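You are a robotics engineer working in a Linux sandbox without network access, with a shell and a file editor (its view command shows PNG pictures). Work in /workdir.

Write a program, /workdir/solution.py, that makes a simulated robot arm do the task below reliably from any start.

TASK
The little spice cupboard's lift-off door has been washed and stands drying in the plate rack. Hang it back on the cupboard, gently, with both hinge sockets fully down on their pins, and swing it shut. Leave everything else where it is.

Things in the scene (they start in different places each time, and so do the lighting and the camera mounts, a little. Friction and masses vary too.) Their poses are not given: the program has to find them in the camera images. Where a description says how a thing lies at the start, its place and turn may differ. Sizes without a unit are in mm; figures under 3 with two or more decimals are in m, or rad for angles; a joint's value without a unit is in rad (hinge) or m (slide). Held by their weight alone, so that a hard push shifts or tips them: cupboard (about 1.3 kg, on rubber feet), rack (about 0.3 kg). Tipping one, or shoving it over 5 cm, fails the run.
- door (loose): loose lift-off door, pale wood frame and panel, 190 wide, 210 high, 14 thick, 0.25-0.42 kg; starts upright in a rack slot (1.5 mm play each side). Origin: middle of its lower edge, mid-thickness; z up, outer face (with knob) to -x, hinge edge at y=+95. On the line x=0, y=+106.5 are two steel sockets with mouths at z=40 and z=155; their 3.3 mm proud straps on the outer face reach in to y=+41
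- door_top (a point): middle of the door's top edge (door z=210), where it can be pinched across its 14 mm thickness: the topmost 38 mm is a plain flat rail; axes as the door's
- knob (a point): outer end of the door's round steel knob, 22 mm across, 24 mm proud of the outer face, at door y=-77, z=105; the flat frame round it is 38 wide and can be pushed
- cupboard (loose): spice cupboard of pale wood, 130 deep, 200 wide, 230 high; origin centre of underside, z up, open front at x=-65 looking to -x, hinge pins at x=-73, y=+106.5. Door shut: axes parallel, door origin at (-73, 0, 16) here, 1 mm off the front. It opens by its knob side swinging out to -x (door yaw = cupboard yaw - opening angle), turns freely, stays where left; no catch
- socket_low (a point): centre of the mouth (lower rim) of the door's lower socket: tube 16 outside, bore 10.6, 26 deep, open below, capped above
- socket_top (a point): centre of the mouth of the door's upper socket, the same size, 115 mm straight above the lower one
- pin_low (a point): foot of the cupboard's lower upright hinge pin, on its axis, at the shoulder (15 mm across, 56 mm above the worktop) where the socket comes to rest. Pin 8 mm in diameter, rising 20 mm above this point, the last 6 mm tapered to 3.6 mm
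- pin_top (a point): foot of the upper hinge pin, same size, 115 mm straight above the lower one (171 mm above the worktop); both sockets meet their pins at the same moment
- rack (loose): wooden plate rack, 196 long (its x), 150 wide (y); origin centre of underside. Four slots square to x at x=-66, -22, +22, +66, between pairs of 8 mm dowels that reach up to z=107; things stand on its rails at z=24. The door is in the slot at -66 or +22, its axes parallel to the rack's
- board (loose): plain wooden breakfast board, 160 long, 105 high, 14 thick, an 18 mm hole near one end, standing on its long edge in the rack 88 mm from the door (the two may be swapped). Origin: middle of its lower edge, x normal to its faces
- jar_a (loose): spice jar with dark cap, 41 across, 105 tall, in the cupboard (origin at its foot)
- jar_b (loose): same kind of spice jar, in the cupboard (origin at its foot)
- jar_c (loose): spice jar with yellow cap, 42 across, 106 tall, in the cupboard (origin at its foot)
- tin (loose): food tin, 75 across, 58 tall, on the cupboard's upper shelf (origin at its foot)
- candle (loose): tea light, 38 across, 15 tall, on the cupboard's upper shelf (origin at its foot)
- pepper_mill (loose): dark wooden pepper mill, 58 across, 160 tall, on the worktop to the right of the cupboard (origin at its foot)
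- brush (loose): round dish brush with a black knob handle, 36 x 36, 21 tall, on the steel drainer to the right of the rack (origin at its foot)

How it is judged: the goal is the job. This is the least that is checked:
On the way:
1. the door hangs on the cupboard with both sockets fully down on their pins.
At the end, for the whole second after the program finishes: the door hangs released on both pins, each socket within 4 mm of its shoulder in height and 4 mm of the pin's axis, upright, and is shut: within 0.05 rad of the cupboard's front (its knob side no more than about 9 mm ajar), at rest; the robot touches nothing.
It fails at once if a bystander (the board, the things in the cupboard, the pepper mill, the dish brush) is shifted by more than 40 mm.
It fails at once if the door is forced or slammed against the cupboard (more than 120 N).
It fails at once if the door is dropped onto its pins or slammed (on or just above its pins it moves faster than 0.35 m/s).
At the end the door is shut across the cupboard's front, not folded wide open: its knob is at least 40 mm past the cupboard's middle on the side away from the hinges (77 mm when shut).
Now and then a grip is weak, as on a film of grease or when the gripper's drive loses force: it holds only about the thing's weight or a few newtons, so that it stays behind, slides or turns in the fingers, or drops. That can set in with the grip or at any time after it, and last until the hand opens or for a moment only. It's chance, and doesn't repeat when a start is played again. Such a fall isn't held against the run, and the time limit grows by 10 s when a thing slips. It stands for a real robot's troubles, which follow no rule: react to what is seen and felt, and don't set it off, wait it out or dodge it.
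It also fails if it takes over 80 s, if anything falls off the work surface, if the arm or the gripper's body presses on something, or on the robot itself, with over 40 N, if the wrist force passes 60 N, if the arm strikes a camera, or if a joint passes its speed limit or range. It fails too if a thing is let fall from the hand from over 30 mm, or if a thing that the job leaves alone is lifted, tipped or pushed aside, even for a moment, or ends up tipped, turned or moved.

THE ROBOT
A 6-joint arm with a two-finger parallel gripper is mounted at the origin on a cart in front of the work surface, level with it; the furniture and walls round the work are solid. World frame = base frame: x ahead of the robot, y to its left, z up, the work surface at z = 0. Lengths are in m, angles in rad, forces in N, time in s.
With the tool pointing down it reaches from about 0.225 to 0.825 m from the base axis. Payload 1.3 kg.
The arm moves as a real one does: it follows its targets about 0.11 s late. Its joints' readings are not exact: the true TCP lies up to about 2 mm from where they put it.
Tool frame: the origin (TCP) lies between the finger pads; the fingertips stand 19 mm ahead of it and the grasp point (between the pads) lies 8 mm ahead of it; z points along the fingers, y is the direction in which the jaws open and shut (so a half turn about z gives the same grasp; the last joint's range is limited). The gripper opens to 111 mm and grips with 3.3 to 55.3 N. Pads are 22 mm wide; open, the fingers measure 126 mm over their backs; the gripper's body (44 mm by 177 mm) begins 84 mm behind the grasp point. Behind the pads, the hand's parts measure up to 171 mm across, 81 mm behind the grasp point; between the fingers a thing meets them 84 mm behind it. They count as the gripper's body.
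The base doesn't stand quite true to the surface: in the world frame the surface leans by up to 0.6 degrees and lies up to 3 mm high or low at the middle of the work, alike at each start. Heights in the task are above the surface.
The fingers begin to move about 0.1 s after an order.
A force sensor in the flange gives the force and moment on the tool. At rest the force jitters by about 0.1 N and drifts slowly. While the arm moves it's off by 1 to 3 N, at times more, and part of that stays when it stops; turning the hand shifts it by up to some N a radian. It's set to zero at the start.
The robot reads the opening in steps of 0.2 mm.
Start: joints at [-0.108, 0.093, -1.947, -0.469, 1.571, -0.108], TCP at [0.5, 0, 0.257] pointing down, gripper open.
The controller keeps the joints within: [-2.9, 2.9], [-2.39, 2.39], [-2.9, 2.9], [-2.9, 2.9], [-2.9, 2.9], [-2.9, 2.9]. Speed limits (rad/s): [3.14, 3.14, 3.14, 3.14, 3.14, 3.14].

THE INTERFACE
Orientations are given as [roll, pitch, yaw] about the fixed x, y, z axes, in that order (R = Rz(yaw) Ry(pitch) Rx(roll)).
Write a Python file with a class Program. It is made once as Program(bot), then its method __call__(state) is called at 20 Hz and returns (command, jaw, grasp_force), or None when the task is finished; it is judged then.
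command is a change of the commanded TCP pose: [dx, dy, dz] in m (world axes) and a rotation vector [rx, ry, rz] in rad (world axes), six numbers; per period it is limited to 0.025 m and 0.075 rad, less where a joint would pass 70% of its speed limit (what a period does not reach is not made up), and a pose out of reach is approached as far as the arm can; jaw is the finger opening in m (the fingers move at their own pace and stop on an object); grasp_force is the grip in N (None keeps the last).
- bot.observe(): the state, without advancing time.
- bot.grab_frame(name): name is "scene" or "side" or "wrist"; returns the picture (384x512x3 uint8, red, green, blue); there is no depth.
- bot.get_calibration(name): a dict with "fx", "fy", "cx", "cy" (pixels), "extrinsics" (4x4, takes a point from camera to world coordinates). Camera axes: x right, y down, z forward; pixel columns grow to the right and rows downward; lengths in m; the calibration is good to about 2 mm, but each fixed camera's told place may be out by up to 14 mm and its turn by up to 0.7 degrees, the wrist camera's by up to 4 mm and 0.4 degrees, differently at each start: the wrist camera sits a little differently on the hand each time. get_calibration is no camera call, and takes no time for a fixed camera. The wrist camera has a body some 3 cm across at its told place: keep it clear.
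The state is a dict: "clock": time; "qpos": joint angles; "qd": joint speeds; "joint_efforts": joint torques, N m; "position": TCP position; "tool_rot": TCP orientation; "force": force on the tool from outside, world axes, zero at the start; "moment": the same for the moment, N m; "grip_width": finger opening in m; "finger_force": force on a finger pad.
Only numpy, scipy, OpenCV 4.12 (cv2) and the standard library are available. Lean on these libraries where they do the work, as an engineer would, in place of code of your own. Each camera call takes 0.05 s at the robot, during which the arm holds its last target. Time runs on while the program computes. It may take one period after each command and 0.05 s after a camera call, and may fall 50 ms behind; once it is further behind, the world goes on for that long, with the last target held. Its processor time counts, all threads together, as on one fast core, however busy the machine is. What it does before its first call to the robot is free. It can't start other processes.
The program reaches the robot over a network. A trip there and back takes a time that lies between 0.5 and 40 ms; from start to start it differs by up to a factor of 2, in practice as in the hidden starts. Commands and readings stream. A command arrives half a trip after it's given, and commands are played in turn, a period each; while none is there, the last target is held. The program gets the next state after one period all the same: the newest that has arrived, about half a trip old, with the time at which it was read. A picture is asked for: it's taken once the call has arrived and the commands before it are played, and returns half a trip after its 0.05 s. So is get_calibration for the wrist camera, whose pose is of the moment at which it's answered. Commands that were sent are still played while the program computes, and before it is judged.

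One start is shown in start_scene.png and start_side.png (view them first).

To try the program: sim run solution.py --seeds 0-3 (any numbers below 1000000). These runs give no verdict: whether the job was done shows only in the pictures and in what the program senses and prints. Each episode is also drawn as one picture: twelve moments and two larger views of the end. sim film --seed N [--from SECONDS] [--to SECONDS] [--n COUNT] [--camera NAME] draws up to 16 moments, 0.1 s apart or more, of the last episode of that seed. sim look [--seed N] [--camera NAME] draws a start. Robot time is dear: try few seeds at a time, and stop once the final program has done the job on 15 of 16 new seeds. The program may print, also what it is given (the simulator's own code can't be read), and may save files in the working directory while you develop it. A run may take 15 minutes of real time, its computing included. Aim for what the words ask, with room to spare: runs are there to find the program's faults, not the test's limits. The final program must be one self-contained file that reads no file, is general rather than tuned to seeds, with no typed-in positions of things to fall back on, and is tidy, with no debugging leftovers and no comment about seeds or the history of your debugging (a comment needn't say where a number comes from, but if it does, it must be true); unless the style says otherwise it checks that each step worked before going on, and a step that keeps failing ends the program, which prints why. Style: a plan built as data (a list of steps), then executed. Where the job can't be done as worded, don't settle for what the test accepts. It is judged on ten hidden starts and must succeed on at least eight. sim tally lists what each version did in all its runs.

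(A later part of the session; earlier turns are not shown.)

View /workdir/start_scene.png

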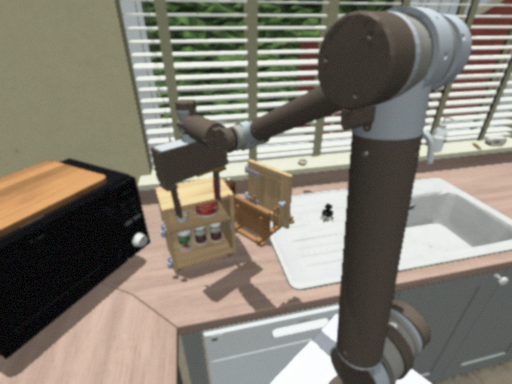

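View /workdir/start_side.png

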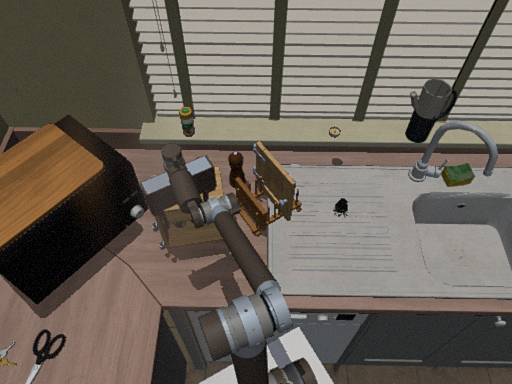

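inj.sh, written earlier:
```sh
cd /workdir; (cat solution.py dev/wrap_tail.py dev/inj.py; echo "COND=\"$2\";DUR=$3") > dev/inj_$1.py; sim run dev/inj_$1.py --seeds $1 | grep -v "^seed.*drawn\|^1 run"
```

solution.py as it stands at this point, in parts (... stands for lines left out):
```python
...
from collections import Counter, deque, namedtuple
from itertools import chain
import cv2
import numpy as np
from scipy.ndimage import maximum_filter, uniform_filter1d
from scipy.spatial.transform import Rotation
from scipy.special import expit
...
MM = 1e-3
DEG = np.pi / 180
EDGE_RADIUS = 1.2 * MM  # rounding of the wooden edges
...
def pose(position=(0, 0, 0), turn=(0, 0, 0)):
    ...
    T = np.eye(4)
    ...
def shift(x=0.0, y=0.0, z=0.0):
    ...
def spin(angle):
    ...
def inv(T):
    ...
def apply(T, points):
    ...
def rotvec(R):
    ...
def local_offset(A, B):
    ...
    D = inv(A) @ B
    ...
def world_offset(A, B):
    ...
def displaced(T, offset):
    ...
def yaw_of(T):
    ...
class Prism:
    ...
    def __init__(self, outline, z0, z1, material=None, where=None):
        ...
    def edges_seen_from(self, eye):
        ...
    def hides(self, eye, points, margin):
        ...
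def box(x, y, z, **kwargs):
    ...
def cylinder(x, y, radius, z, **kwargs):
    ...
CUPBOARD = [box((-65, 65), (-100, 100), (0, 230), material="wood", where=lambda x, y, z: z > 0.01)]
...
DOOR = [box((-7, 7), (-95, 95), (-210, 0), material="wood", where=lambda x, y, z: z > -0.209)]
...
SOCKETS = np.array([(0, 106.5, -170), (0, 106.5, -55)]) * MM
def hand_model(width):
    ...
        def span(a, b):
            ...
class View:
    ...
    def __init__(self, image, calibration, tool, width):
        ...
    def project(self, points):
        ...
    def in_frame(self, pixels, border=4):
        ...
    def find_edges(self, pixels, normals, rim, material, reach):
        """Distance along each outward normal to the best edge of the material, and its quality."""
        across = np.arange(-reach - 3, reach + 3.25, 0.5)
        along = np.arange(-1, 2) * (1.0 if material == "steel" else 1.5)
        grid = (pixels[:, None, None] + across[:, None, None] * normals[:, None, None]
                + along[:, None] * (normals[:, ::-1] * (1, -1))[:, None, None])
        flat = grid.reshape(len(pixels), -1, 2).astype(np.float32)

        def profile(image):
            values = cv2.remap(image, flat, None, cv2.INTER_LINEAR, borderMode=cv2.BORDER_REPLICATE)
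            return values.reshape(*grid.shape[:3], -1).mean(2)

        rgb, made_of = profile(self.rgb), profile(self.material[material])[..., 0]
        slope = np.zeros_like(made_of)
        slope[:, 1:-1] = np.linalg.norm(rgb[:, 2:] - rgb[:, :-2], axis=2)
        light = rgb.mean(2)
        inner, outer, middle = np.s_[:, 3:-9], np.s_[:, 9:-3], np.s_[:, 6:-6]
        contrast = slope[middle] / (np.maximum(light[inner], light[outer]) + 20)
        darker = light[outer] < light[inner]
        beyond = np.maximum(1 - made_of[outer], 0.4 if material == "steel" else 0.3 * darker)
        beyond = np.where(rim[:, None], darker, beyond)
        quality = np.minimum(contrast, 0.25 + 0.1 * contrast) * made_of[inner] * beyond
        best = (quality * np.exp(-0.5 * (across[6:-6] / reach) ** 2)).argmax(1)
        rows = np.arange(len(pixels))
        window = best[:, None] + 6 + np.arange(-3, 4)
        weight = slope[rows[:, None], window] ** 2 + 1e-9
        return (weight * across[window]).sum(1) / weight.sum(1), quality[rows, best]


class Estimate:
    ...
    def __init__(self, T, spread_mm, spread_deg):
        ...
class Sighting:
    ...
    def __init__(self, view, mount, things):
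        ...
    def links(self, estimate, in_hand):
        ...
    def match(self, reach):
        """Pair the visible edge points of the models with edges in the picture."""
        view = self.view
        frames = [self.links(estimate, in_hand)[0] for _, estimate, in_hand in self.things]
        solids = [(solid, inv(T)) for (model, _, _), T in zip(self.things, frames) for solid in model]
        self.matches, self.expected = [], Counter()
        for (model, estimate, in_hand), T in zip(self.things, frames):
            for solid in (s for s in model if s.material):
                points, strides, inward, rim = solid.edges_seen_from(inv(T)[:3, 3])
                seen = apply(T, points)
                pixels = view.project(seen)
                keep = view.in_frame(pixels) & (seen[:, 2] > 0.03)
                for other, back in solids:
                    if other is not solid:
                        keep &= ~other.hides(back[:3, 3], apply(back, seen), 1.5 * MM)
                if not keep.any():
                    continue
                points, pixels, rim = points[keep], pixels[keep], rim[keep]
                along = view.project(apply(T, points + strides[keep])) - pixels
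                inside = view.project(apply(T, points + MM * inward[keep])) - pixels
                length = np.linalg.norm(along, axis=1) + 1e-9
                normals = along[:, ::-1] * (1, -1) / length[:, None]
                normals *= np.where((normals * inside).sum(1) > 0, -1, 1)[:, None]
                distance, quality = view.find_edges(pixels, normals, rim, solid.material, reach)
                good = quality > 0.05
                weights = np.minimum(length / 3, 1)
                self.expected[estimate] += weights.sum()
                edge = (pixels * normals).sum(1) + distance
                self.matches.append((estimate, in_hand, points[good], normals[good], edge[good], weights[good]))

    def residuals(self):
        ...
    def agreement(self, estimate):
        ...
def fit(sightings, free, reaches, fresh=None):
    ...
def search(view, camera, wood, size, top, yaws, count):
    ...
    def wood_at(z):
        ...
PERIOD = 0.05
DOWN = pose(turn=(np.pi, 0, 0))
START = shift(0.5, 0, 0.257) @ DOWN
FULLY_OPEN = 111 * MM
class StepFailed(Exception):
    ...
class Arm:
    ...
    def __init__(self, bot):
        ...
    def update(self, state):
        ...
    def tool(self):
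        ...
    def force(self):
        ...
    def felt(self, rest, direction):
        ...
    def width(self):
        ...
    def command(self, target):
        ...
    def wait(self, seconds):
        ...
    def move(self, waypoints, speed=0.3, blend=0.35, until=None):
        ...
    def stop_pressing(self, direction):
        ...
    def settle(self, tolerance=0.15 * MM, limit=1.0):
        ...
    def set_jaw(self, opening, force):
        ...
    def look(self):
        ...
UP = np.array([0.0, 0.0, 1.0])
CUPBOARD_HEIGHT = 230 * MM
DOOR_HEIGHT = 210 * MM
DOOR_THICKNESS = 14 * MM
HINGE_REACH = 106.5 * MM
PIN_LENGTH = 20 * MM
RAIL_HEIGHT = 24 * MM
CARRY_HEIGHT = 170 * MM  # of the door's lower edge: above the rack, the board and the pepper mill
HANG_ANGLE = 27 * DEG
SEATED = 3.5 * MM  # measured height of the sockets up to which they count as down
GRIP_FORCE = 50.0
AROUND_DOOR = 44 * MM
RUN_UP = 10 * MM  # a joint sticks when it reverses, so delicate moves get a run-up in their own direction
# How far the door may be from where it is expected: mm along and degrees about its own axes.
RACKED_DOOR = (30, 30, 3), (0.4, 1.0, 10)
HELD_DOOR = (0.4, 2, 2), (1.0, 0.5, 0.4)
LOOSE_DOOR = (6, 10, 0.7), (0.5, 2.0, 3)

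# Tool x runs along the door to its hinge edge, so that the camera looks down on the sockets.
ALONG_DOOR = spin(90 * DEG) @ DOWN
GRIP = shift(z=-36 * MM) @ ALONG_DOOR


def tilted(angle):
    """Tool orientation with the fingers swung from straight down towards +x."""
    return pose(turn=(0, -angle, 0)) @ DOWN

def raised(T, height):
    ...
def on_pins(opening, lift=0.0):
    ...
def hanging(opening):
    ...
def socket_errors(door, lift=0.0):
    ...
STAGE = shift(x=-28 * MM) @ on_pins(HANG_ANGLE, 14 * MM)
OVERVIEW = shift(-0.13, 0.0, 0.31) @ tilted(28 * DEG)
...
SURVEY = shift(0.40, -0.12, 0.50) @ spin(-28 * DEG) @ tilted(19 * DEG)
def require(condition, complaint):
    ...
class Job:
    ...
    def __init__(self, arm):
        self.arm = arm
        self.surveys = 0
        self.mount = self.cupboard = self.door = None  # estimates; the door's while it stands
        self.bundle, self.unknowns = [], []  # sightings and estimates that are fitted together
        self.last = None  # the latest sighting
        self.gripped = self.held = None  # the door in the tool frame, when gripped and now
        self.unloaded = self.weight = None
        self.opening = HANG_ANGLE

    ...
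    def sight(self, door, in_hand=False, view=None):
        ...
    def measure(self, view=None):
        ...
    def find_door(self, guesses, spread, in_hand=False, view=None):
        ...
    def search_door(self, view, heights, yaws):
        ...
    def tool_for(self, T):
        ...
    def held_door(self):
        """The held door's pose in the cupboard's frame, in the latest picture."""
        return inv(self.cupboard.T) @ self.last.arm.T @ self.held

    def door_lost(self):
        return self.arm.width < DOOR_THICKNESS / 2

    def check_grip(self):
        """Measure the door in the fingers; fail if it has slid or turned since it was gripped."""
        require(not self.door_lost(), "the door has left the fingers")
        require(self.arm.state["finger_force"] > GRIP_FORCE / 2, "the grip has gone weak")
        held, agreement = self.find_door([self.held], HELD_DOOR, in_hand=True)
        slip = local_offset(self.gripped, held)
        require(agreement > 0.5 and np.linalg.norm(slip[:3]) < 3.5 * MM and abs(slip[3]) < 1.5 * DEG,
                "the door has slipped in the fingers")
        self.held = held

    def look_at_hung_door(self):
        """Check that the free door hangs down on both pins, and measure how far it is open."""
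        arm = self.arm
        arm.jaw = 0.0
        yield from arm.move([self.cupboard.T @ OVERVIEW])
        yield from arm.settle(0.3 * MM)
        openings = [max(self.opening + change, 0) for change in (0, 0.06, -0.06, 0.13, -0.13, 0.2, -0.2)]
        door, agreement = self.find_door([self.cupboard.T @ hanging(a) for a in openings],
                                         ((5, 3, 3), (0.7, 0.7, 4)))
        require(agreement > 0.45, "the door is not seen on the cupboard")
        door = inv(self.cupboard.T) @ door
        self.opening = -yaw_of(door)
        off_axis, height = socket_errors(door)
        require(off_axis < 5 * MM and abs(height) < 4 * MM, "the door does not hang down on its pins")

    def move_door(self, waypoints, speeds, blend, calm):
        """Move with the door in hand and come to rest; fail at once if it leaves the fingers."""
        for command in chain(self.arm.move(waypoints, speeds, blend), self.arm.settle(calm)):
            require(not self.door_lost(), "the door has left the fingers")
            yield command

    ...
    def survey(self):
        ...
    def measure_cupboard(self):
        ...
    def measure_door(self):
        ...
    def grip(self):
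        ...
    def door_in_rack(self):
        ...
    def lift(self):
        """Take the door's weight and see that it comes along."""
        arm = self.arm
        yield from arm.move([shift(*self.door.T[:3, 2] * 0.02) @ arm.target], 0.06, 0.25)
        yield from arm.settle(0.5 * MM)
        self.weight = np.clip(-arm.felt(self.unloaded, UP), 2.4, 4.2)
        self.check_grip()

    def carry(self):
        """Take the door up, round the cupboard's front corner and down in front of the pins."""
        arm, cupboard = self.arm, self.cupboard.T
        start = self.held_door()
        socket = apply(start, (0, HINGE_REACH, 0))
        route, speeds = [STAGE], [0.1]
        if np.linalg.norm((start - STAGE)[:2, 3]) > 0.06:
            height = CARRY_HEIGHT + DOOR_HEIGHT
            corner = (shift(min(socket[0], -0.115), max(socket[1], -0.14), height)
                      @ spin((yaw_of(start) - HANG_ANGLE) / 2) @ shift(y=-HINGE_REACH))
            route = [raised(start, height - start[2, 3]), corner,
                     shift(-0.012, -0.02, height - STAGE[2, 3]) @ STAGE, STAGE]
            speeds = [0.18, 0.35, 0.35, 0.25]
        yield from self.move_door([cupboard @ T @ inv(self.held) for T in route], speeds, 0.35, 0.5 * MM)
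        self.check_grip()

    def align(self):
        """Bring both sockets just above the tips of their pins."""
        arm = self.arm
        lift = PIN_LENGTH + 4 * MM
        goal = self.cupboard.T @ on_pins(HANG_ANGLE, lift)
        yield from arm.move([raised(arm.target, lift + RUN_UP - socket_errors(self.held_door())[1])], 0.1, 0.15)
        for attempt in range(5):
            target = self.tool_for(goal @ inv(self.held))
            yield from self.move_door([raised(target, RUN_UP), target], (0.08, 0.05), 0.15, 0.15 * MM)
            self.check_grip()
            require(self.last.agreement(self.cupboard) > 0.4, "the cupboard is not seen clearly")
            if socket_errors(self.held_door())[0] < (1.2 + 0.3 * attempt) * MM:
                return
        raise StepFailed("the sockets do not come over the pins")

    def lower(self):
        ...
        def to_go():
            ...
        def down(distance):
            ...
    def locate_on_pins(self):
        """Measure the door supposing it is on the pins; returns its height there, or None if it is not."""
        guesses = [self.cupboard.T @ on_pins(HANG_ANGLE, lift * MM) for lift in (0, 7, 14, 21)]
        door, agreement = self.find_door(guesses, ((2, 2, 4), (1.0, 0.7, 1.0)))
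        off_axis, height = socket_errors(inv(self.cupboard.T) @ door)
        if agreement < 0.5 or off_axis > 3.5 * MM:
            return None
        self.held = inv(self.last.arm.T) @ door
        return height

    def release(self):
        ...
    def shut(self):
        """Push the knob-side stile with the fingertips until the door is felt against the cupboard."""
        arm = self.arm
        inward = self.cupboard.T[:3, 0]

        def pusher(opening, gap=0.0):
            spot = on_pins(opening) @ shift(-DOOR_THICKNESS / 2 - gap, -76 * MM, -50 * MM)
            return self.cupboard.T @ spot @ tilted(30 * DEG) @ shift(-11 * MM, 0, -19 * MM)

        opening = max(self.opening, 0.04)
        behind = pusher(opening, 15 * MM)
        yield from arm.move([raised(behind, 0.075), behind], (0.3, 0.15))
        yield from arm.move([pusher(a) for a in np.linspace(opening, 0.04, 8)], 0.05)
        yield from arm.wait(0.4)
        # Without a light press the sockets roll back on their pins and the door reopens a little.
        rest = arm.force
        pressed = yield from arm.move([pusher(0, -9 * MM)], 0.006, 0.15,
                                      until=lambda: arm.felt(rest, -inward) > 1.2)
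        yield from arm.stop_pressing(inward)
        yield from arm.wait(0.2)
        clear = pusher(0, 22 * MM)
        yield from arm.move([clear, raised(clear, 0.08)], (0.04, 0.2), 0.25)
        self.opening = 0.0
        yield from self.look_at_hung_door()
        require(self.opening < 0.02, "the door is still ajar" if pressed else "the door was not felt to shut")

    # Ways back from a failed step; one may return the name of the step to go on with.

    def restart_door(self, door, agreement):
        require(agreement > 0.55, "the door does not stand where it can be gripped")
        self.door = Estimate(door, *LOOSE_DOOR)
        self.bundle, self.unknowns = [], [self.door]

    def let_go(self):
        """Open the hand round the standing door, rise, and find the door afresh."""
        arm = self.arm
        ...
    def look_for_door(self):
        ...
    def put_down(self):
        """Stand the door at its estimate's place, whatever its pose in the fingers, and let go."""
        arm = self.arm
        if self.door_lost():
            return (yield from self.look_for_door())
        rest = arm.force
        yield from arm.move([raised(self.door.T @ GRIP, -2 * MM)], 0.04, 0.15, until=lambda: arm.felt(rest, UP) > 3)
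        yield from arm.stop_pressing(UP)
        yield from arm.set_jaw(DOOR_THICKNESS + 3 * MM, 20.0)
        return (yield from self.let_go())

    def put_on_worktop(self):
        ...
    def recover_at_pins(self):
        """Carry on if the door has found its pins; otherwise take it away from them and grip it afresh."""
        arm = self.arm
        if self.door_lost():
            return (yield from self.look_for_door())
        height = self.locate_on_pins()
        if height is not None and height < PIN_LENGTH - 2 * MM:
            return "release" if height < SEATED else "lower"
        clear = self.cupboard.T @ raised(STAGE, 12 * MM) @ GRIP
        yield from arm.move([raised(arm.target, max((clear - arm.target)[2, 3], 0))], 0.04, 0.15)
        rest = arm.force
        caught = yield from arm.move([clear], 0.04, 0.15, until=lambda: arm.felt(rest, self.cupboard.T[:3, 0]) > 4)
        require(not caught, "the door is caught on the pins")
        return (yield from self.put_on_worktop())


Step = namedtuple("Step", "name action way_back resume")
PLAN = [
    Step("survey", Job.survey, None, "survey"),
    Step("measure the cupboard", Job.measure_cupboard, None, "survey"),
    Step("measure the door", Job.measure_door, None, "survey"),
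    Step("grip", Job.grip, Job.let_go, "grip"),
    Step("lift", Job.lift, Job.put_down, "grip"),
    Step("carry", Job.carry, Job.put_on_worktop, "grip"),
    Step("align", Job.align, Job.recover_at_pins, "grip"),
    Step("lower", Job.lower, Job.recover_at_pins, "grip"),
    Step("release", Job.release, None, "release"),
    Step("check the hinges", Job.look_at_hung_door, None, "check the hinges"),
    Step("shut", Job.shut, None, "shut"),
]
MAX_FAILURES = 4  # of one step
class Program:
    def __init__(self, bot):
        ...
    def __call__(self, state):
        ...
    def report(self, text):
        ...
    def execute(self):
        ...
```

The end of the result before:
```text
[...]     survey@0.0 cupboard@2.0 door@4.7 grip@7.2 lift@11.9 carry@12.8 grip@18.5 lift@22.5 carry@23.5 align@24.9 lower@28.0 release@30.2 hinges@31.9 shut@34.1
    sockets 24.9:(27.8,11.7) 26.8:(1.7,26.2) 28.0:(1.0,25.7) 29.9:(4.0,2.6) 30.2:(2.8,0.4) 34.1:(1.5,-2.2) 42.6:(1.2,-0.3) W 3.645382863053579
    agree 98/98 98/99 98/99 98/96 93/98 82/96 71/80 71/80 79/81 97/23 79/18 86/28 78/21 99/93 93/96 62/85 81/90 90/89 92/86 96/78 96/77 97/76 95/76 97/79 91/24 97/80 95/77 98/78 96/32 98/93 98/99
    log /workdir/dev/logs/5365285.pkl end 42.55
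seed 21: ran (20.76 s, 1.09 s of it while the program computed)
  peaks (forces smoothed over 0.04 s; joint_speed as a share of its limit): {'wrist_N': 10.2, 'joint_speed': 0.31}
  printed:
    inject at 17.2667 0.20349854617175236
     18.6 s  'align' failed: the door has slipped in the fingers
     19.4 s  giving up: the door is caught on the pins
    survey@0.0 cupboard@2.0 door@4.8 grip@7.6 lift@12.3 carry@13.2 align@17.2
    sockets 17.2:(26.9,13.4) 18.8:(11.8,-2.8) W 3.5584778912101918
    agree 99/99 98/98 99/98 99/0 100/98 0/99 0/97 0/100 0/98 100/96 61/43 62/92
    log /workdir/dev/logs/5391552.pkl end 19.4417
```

```bash
cd /workdir; python3 dev/show.py 5300230 v 9 10 | tail -8; cp dev/t.png dev/t2.png;  python3 dev/show.py 5391552 v 9 10 11| tail -4; cp dev/t.png dev/t3.png; python3 dev/show.py 5391552 s 17 20 2| cut -c1-130;  python3 dev/show.py 5365285 v 15 18 21 23| tail -18; cp dev/t.png dev/t4.png; python3 dev/show.py 5271707 v 11 18 19 20| sed -n 11,22p;  sim film --seed 19 --from 16.9 --to 20 --n 12
```

```bash
cd /workdir; python3 -c "
import cv2,numpy as np
I=[cv2.imread(f'dev/{n}.png') for n in ('t2','t3','t4','t')]
I=[cv2.resize(np.vstack([i,np.zeros((1536-i.shape[0],2048,3),np.uint8)]),None,fx=.5,fy=.5,interpolation=cv2.INTER_AREA) for i in I]
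cv2.imwrite('dev/t5.png',np.vstack([np.hstack(I[:2]),np.hstack(I[2:])]))"; ls -t pics | head -1
```

View /workdir/dev/t5.png

```text
8 12.9 agree [1.00 0.97 0.00] arm [ 0.24  0.44  0.92 -0.03  0.00  0.02] door [-0.05  0.01  0.26 -0.19  0.11 -0.06]
9 16.6 agree [1.00 0.98 0.00] arm [ 2.96 -0.59  1.03 -0.06  0.03 -0.10] door [-0.06  0.05  0.06 -0.02 -0.04 -0.00]
10 19.9 agree [0.67 0.13 0.67] arm [-0.69 -0.40 -0.55  0.02 -0.12 -0.43] door [ -0.17 -13.73   0.00   0.04  -1.15  -0.30]
11 19.9 agree [0.66 0.10 0.67] arm [-0.71 -0.42 -0.70  0.03 -0.11 -0.43] door [ 0.67  6.82 -0.04  0.02 -0.87 -1.99]
12 19.9 agree [0.67 0.13 0.67] arm [-0.70 -0.40 -0.58  0.02 -0.12 -0.43] door [ 0.06 -0.99  0.01  0.06 -0.91 -0.85]
13 19.9 agree [0.67 0.11 0.67] arm [-0.71 -0.42 -0.61  0.02 -0.12 -0.43] door [ 2.58  1.25  0.02 -0.00 -0.21 -1.85]
14 19.9 agree [0.67 0.16 0.67] arm [-0.70 -0.40 -0.57  0.02 -0.12 -0.43] door [-1.41 -9.62 -0.01  0.01 -1.62 -0.08]
15 19.9 agree [0.67 0.08 0.67] arm [-0.70 -0.41 -0.60  0.02 -0.11 -0.43] door [  1.82 -10.15   0.00   0.01  -1.82  -1.99]
8 13.2 agree [0.00 0.99 0.00] arm [ 0.00 -0.00  0.00 -0.00  0.00 -0.00] door [-0.03  0.01  0.25 -0.19  0.15 -0.05]
9 17.2 agree [1.00 0.96 0.00] arm [ 3.07  0.46  1.09 -0.06  0.07 -0.12] door [-0.01  0.01  0.12 -0.24  0.06  0.00]
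10 18.6 agree [0.61 0.44 0.00] arm [-0.02 -1.42  0.70 -0.04 -0.04 -0.17] door [-1.47 -3.39 -6.78 -3.25  0.02  1.34]
11 18.8 agree [0.63 0.93 0.15] arm [-0.02 -1.32  0.84 -0.06 -0.06 -0.17] door [-6.28  2.12 -3.99  0.66  0.39  1.98]
17.02 [550.1 -37.7 202.9] e [0.2 0.7 0.9] [-0.5 -0.6  2.1] F [-0.6  1.1 -3.3] w13.1 ff50.0
17.27 [550.1 -37.7 206.3] e [ 0.0 -0.1 -2.8] [-0.4 -0.1  0.2] F [-0.7  0.9 -3.3] w13.1 ff50.0
17.37 [550.1 -37.7 215.4] e [  0.0  -0.2 -11.9] [-0.4 -0.1  0.0] F [-0.6  1.1 -3.2] w13.1 ff50.0
17.47 [550.1 -37.7 222.5] e [ -2.4   0.4 -19.2] [ 2.7 12.5  0.1] F [-0.4  1.1 -2.5] w14.3 ff0.1
17.57 [550.1 -37.7 223.5] e [ -2.4   0.1 -12.0] [ 2.1 13.1  0.7] F [ 0.0  0.6 -4.2] w13.7 ff50.0
17.67 [552.4 -39.0 223.5] e [-3.0  1.4 -4.2] [0.7 5.4 1.0] F [-0.2  0.5 -3.2] w13.7 ff50.0
17.77 [558.8 -42.6 223.5] e [-8.6  4.8 -2.1] [0.3 5.1 1.4] F [-0.6  0.7 -4.0] w13.7 ff50.0
17.87 [565.7 -46.6 223.6] e [-12.0   7.2   1.8] [ 1.8 -1.1  0.8] F [-2.0  1.4 -3.3] w13.7 ff50.0
17.97 [571.7 -49.9 222.9] e [-9.7  7.2  5.8] [ 4.4 -9.1  7.5] F [-0.8  0.4 -2.3] w13.7 ff50.0
18.07 [573.1 -50.8 219.0] e [-6.0  7.5  6.2] [14.6 -2.0 13.7] F [-3.2  3.4 -2.5] w13.7 ff50.1
18.17 [573.1 -50.8 214.7] e [-2.4  7.7  7.0] [18.6  1.8 16.2] F [-4.3  5.8 -1.7] w13.7 ff50.1
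18.27 [573.1 -50.8 213.6] e [-0.5  7.7  5.8] [19.9 -0.8 21.5] F [-7.2  5.6  1.1] w13.7 ff50.3
18.37 [573.1 -50.8 213.6] e [0.9 7.2 5.2] [18.8 -4.8 25.0] F [-9.7  4.8  4.0] w13.7 ff50.5
18.47 [573.1 -50.8 213.6] e [1.6 7.4 5.2] [19.7 -6.9 23.5] F [-7.7  5.3  2.8] w13.7 ff50.4
18.57 [573.1 -50.8 214.0] e [1.6 7.4 4.8] [19.5 -7.0 23.5] F [-7.9  5.1  2.7] w13.7 ff50.4
18.94 [573.1 -50.8 215.0] e [1.6 7.4 3.8] [19.4 -7.0 23.5] F [-7.9  5.4  2.7] w13.7 ff50.4
19.04 [572.9 -50.6 215.2] e [1.9 7.2 3.6] [19.4 -7.1 23.5] F [-7.8  5.3  2.9] w13.7 ff50.4
19.14 [570.5 -49.3 215.2] e [4.2 5.9 3.6] [19.5 -8.5 23.4] F [-7.9  5.3  2.8] w13.7 ff50.4
19.24 [567.0 -47.4 215.2] e [7.7 4.0 3.6] [ 19.6 -10.5  23.3] F [-8.1  5.2  3.0] w13.7 ff50.4
19.34 [563.5 -45.4 215.2] e [10.4  2.5  3.4] [ 21.2 -12.9  19.0] F [-4.9  5.6  2.7] w13.7 ff50.3
19.44 [561.8 -44.4 215.2] e [9.9 1.5 3.3] [ 20.1 -13.2  10.9] F [-0.9  4.3  0.5] w13.7 ff50.1
13 18.5 agree [0.99 0.93 0.75] arm [ 1.21 -0.03  1.36 -0.07  0.17 -0.15] door [ 7.81  0.79 -0.09 -0.54  0.91  0.49]
14 19.7 agree [0.93 0.96 0.75] arm [ 1.86 -0.34  0.49 -0.02  0.15 -0.20] door [-1.09  0.63 -0.07 -0.14 -0.14  0.03]
15 21.3 agree [0.63 0.85 0.75] arm [ 1.61 -0.63  1.05  0.21  0.26 -0.25] door [-5.88 -0.52  0.32  0.01 -0.65  0.01]
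16 22.5 agree [0.81 0.91 0.00] arm [ 1.72 -0.32  1.57 -0.01  0.26 -0.35] door [ 0.00  0.26  0.66  0.08  0.51 -0.05]
17 23.5 agree [0.90 0.90 0.00] arm [ 1.54 -0.19  1.60 -0.00  0.28 -0.33] door [-0.07  0.00  0.25 -0.14  0.15 -0.06]
18 24.9 agree [0.92 0.87 0.00] arm [ 1.81  0.22  2.46 -0.06  0.16 -0.19] door [-0.03  0.10  0.03 -0.09  0.06 -0.03]
19 26.8 agree [0.97 0.78 0.00] arm [ 1.08 -0.13  0.77 -0.09  0.06 -0.10] door [-0.05 -0.01  0.02 -0.02  0.03 -0.06]
20 28.0 agree [0.97 0.77 0.00] arm [ 1.05 -0.20  0.66 -0.08  0.05 -0.10] door [-0.02 -0.00  0.09 -0.04  0.03 -0.00]
21 29.9 agree [0.98 0.77 0.00] arm [ 1.01 -0.48  0.68 -0.06  0.00 -0.11] door [-1.12 -2.92 -0.13  0.41  0.40 -0.35]
22 29.9 agree [0.95 0.76 0.00] arm [ 0.93 -0.56  0.40 -0.06 -0.00 -0.11] door [-1.52 -3.07 -5.80  0.22  0.56 -0.48]
23 29.9 agree [0.97 0.79 0.00] arm [ 0.86 -0.67  0.14 -0.06 -0.00 -0.11] door [ -1.92  -3.27 -11.63   0.13   0.67  -0.59]
24 29.9 agree [0.91 0.24 0.00] arm [ 0.91 -0.62  0.31 -0.04 -0.03 -0.07] door [ 0.14 -3.33 -0.57  0.59  0.29  0.15]
25 30.2 agree [0.97 0.80 0.00] arm [ 0.66 -0.53  0.80 -0.05  0.01 -0.08] door [-1.47 -2.89 -0.10  0.24  0.35 -0.58]
26 30.2 agree [0.95 0.78 0.00] arm [ 0.60 -0.62  0.52 -0.05  0.01 -0.07] door [-1.75 -2.94 -6.15  0.08  0.40 -0.66]
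27 30.2 agree [0.99 0.79 0.00] arm [ 0.55 -0.67  0.28 -0.05  0.01 -0.09] door [ -2.11  -3.18 -11.85  -0.03   0.46  -0.74]
28 30.2 agree [0.97 0.33 0.00] arm [ 0.64 -0.51  0.78 -0.02 -0.00 -0.09] door [-4.83 -4.19 -6.53  0.57 -0.30 -1.70]
29 34.1 agree [0.99 0.94 0.00] arm [-0.18 -0.08  1.37  0.07 -0.01  0.11] door [-0.72  0.80 -1.82 -0.22  0.05 -0.21]
30 42.6 agree [0.99 0.99 0.00] arm [-0.22 -0.17  1.31  0.03 -0.03  0.08] door [ 0.64  0.17 -0.10 -0.12  0.39  0.03]
10 13.1 agree [0.00 0.86 0.00] arm [ 0.00  0.00  0.00 -0.00 -0.00 -0.00] door [-0.03  0.06  0.16 -0.10  0.17 -0.03]
11 20.3 agree [0.77 0.22 0.70] arm [ 2.61  0.21  0.58 -0.09  0.02 -0.19] door [-5.86  4.44 -0.00  0.02 -1.28 -0.23]
12 20.3 agree [0.78 0.21 0.70] arm [ 2.58  0.23  0.59 -0.09  0.02 -0.19] door [-6.15 -0.46 -0.01  0.01 -1.49 -0.67]
13 20.3 agree [0.75 0.23 0.70] arm [ 2.62  0.19  0.54 -0.08  0.02 -0.19] door [ 7.72  5.31 -0.01  0.01 -4.46  7.53]
14 20.3 agree [0.77 0.18 0.70] arm [ 2.59  0.24  0.59 -0.08  0.02 -0.19] door [-5.22 -2.75 -0.02  0.00 -4.04  0.72]
15 20.3 agree [0.73 0.17 0.70] arm [ 2.63  0.25  0.67 -0.09  0.01 -0.18] door [ 0.54  0.48  0.04  0.06 -4.71  5.07]
16 20.3 agree [0.76 0.18 0.70] arm [ 2.62  0.19  0.56 -0.10  0.02 -0.18] door [-1.40  1.50 -0.01 -0.04  1.09  7.74]
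17 20.3 agree [0.74 0.15 0.70] arm [ 2.62  0.22  0.61 -0.09  0.02 -0.18] door [ 1.81  1.45 -0.01  0.03 -4.04  5.59]
18 22.7 agree [0.99 0.98 0.97] arm [ 1.19  0.53 -0.32 -0.10  0.06 -0.15] door [ 2.06 -1.81  0.06 -0.06  0.68  0.28]
19 24.6 agree [1.00 0.93 0.93] arm [ 2.32  0.21 -0.10 -0.00  0.07 -0.16] door [-3.10  0.21  0.10 -0.03 -0.00  0.12]
20 26.1 agree [0.65 0.95 0.70] arm [ 2.96 -1.90 -1.26 -0.06 -0.16  0.13] door [-1.19  0.07 -0.65 -0.22  0.80 -0.15]
21 27.7 agree [0.96 0.86 0.25] arm [ 1.50  0.26 -0.12  0.06  0.17 -0.17] door [ 1.74 -1.34  1.18  0.03 -0.01  0.39]
picture: /workdir/pics/part_2_19.png
```

```text
part_2_19.png
```

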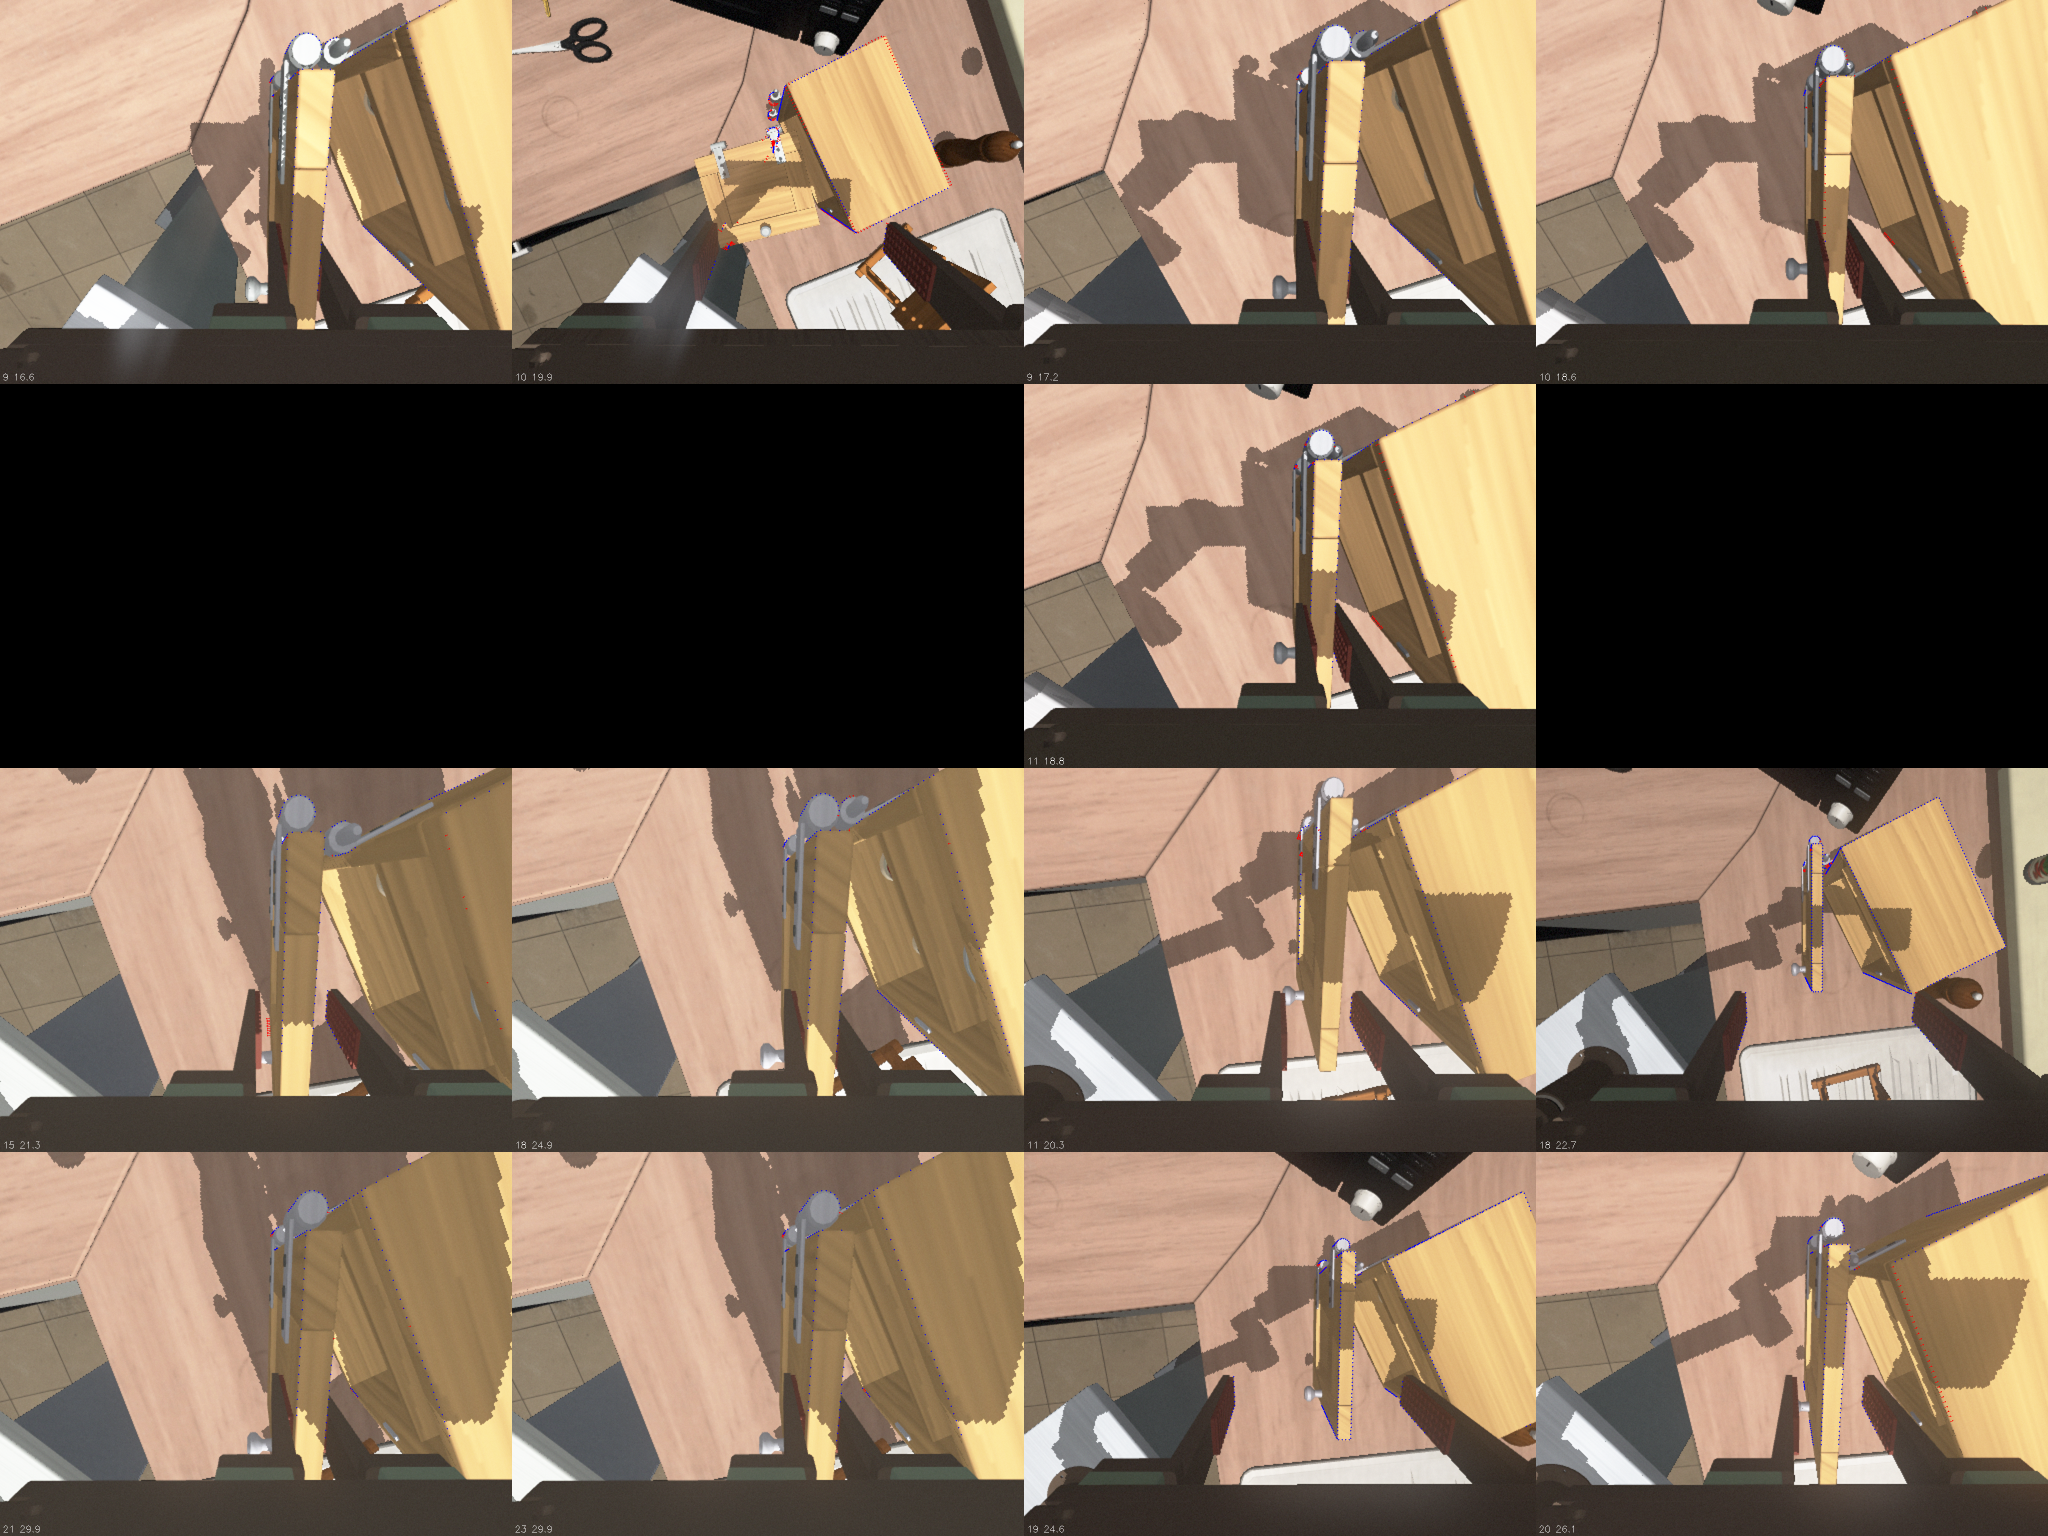

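```bash
cd /workdir; python3 - <<'E'
s=open('solution.py').read()
def rep(a,b):
    global s
    assert s.count(a)==1,a
    s=s.replace(a,b)
rep("GRIP = shift(z=-36 * MM)","GRIP = shift(z=-40 * MM)")
rep('''0.4 if material == "steel" else 0.3 * darker''','''0.4 if material == "steel" else 0.5 * darker''')
rep("quality > 0.05","quality > 0.04")
rep("off_axis > 3.5 * MM","off_axis > 5.5 * MM")
rep("require(off_axis < 5 * MM and","require(off_axis < 5.5 * MM and")
a=s.index("    def move_door"); b=s.index("    # Steps\n")
s=s[:a]+'''    def move_door(self, waypoints, speeds, blend, calm, near_pins=False):
        """Move with the door in hand and come to rest; fail at once if it goes astray."""
        arm = self.arm
        for command in chain(arm.move(waypoints, speeds, blend), arm.settle(calm)):
            require(not self.door_lost(), "the door has left the fingers")
            if near_pins:
                require(not self.grip_weak(), "the grip has gone weak")
                require(np.linalg.norm(arm.felt(self.hanging_free, np.eye(3)[:, :2])) < 3.5,
                        "the door has run into something")
            yield command

'''+s[b:]
rep('''    def check_grip(self):''','''    def grip_weak(self):
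        return self.arm.state["finger_force"] < GRIP_FORCE / 2

    def check_grip(self):''')
rep('''require(self.arm.state["finger_force"] > GRIP_FORCE / 2, ''','''require(not self.grip_weak(), ''')
rep("        self.unloaded = self.weight = None\n","        self.unloaded = self.hanging_free = None  # force readings before the lift and in front of the pins\n        self.weight = None\n")
a=s.index("        yield from arm.move([raised(arm.target, lift + RUN_UP"); b=s.index("            self.check_grip()\n            require(self.last")
s=s[:a]+'''        self.hanging_free = arm.force
        rise = lift + 3 * MM - socket_errors(self.held_door())[1]
        approach = [raised(arm.target, rise), raised(self.tool_for(goal @ inv(self.held)), 3 * MM)]
        for attempt in range(5):
            target = self.tool_for(goal @ inv(self.held))
            yield from self.move_door(approach + [raised(target, RUN_UP), target], 0.05, 0.15, 0.15 * MM, True)
            approach = []
'''+s[b:]
rep('''        rest = arm.force
        caught = yield from arm.move([clear], 0.04, 0.15, until=lambda: arm.felt(rest, self.cupboard.T[:3, 0]) > 4)
''','''        caught = yield from arm.move([clear], 0.04, 0.15,
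                                     until=lambda: arm.felt(self.hanging_free, self.cupboard.T[:3, 0]) > 4)
''')
rep('''    def restart_door(self, door, agreement):
''','''    def restart_door(self, door, agreement):
        """Start new estimates from the latest picture; the cupboard may have been nudged."""
''')
rep('''        self.bundle, self.unknowns = [], [self.door]
''','''        self.cupboard = Estimate(self.cupboard.T, (2, 2, 0.2), (0.05, 0.05, 1.5))
        self.bundle, self.unknowns = [], [self.cupboard, self.door]
        self.measure(self.last.view)
''')
rep('''            return self.cupboard.T @ spot @ tilted(30 * DEG) @ shift(-11 * MM, 0, -19 * MM)
''','''            return self.tool_for(self.cupboard.T @ spot @ tilted(30 * DEG) @ inv(FINGERTIP))
''')
rep('''        yield from arm.move([pusher(a) for a in np.linspace(opening, 0.04, 8)], 0.05)
''','''        rest = arm.force
        yield from arm.move([pusher(a) for a in np.linspace(opening, 0.04, 8)], 0.05,
                            until=lambda: arm.felt(rest, -inward) > 4.5)
''')
rep("GRIP = shift(z=-40 * MM) @ ALONG_DOOR\n","GRIP = shift(z=-40 * MM) @ ALONG_DOOR\nFINGERTIP = shift(11 * MM, 0, 19 * MM)  # leading edge of the shut fingers, in the tool frame\n")
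rep('''        yield from arm.move([raised(arm.target, max((clear''','''        yield from arm.stop_pressing(self.cupboard.T[:3, 0])
        yield from arm.move([raised(arm.target, max((clear''')
open('solution.py','w').write(s)
E
sh dev/inj.sh 19 "name=='align' and since>0.55" 9
sh dev/inj.sh 21 "name=='align' and since>0.05" 0.06
sh dev/inj.sh 22 "name=='align' and since>1.2" 9
```

```text
seed 19: ran (85.62 s, 3.18 s of it while the program computed)
  peaks (forces smoothed over 0.04 s; joint_speed as a share of its limit): {'wrist_N': 9.98, 'joint_speed': 0.34}
  printed:
     12.7 s  'lift' failed: the grip has gone weak
    inject at 24.9583 0.2123532284573713
     25.1 s  'align' failed: the grip has gone weak
     43.0 s  'align' failed: the sockets do not come over the pins
     60.9 s  'align' failed: the sockets do not come over the pins
     79.2 s  'align' failed: the sockets do not come over the pins
     84.1 s  giving up: 'align' keeps failing
    survey@0.0 cupboard@2.0 door@4.7 grip@7.1 lift@11.9 grip@15.9 lift@19.9 carry@20.8 align@24.4 grip@29.8 lift@33.7 carry@34.6 align@35.5 grip@48.0 lift@51.6 carry@52.5 align@53.4 grip@65.9 lift@69.8 carry@70.8 align@71.6
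    sockets 24.4:(29.5,14.6) 25.2:(12.5,23.0) 35.5:(30.7,13.5) 37.5:(2.3,24.7) 38.9:(2.4,24.7) 40.3:(2.8,24.5) 41.6:(2.2,24.7) 43.0:(2.4,24.4) 43.1:(1.6,21.7) 53.4:(30.1,14.3) 55.3:(2.5,25.0) 56.7:(2.5,24.5) 58.1:(2.5,24.6) 59.5:(2.5,24.5) 60.9:(2.5,24.7) 61.0:(1.8,22.2) 71.6:(30.5,14.4) 73.7:(2.5,24.8) 75.0:(2.4,24.5) 76.4:(2.5,24.7) 77.8:(2.2,24.5) 79.2:(2.7,24.6) 79.3:(2.0,22.4) W 2.4476735776247924
    agree 89/89 91/98 90/99 96/99 100/99 100/98 100/96 100/97 100/96 100/96 100/98 100/98 100/98 100/98 99/97 98/92 93/98 93/99 95/98 98/98 98/97 94/95 97/97 100/96 100/96 98/95 100/96 100/97 100/95 94/98 92/98 96/99 89/98 88/94 95/97 97/97 100/96 100/97 100/97 100/97 100/97 100/97 94/99 96/99 97/100 95/100 93/98 94/97 99/96 98/97 100/98 100/98 100/97 100/98 100/97 95/98 95/98
    log /workdir/dev/logs/5559241.pkl end 84.0083
seed 21: ran (43.89 s, 1.76 s of it while the program computed)
  peaks (forces smoothed over 0.04 s; joint_speed as a share of its limit): {'wrist_N': 6.42, 'joint_speed': 0.31}
  printed:
    inject at 17.2083 0.1995034931698011
     17.4 s  'align' failed: the grip has gone weak
     42.5 s  done: the door hangs on its pins, -0.006 rad from shut
    survey@0.0 cupboard@2.0 door@4.8 grip@7.6 lift@12.2 carry@13.2 align@17.1 grip@21.0 lift@24.8 carry@25.8 align@26.6 lower@28.6 release@30.5 hinges@32.1 shut@34.3
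    sockets 17.1:(27.0,13.7) 17.4:(0.6,1.5) 26.6:(27.5,11.5) 28.6:(0.7,22.8) 30.5:(2.1,-0.4) 34.3:(1.3,-1.6) 42.5:(1.3,-0.9) W 3.541691517300185
    agree 99/99 98/99 99/99 99/0 100/98 0/98 0/96 0/100 0/98 100/96 96/18 91/15 88/16 81/16 96/98 96/98 97/99 94/100 97/98 100/97 98/98 97/100 97/97 99/100 99/98
    log /workdir/dev/logs/5616778.pkl end 42.4167
seed 22: ran (19.92 s, 1.21 s of it while the program computed)
  peaks (forces smoothed over 0.04 s; joint_speed as a share of its limit): {'wrist_N': 11.99, 'joint_speed': 0.44}
  printed:
    inject at 17.3333 0.2191333550586952
     17.5 s  'align' failed: the grip has gone weak
     18.6 s  giving up: the door is caught on the pins
    survey@0.0 cupboard@2.0 door@4.7 grip@6.9 lift@11.6 carry@12.6 align@16.1
    sockets 16.1:(28.0,13.4) 17.6:(3.8,23.1) W 4.1144165719200245
    agree 98/98 98/100 98/100 96/99 100/97 99/100 99/94 100/98 99/98 99/98 92/12 94/32 96/85
    log /workdir/dev/logs/5646281.pkl end 18.6083
```

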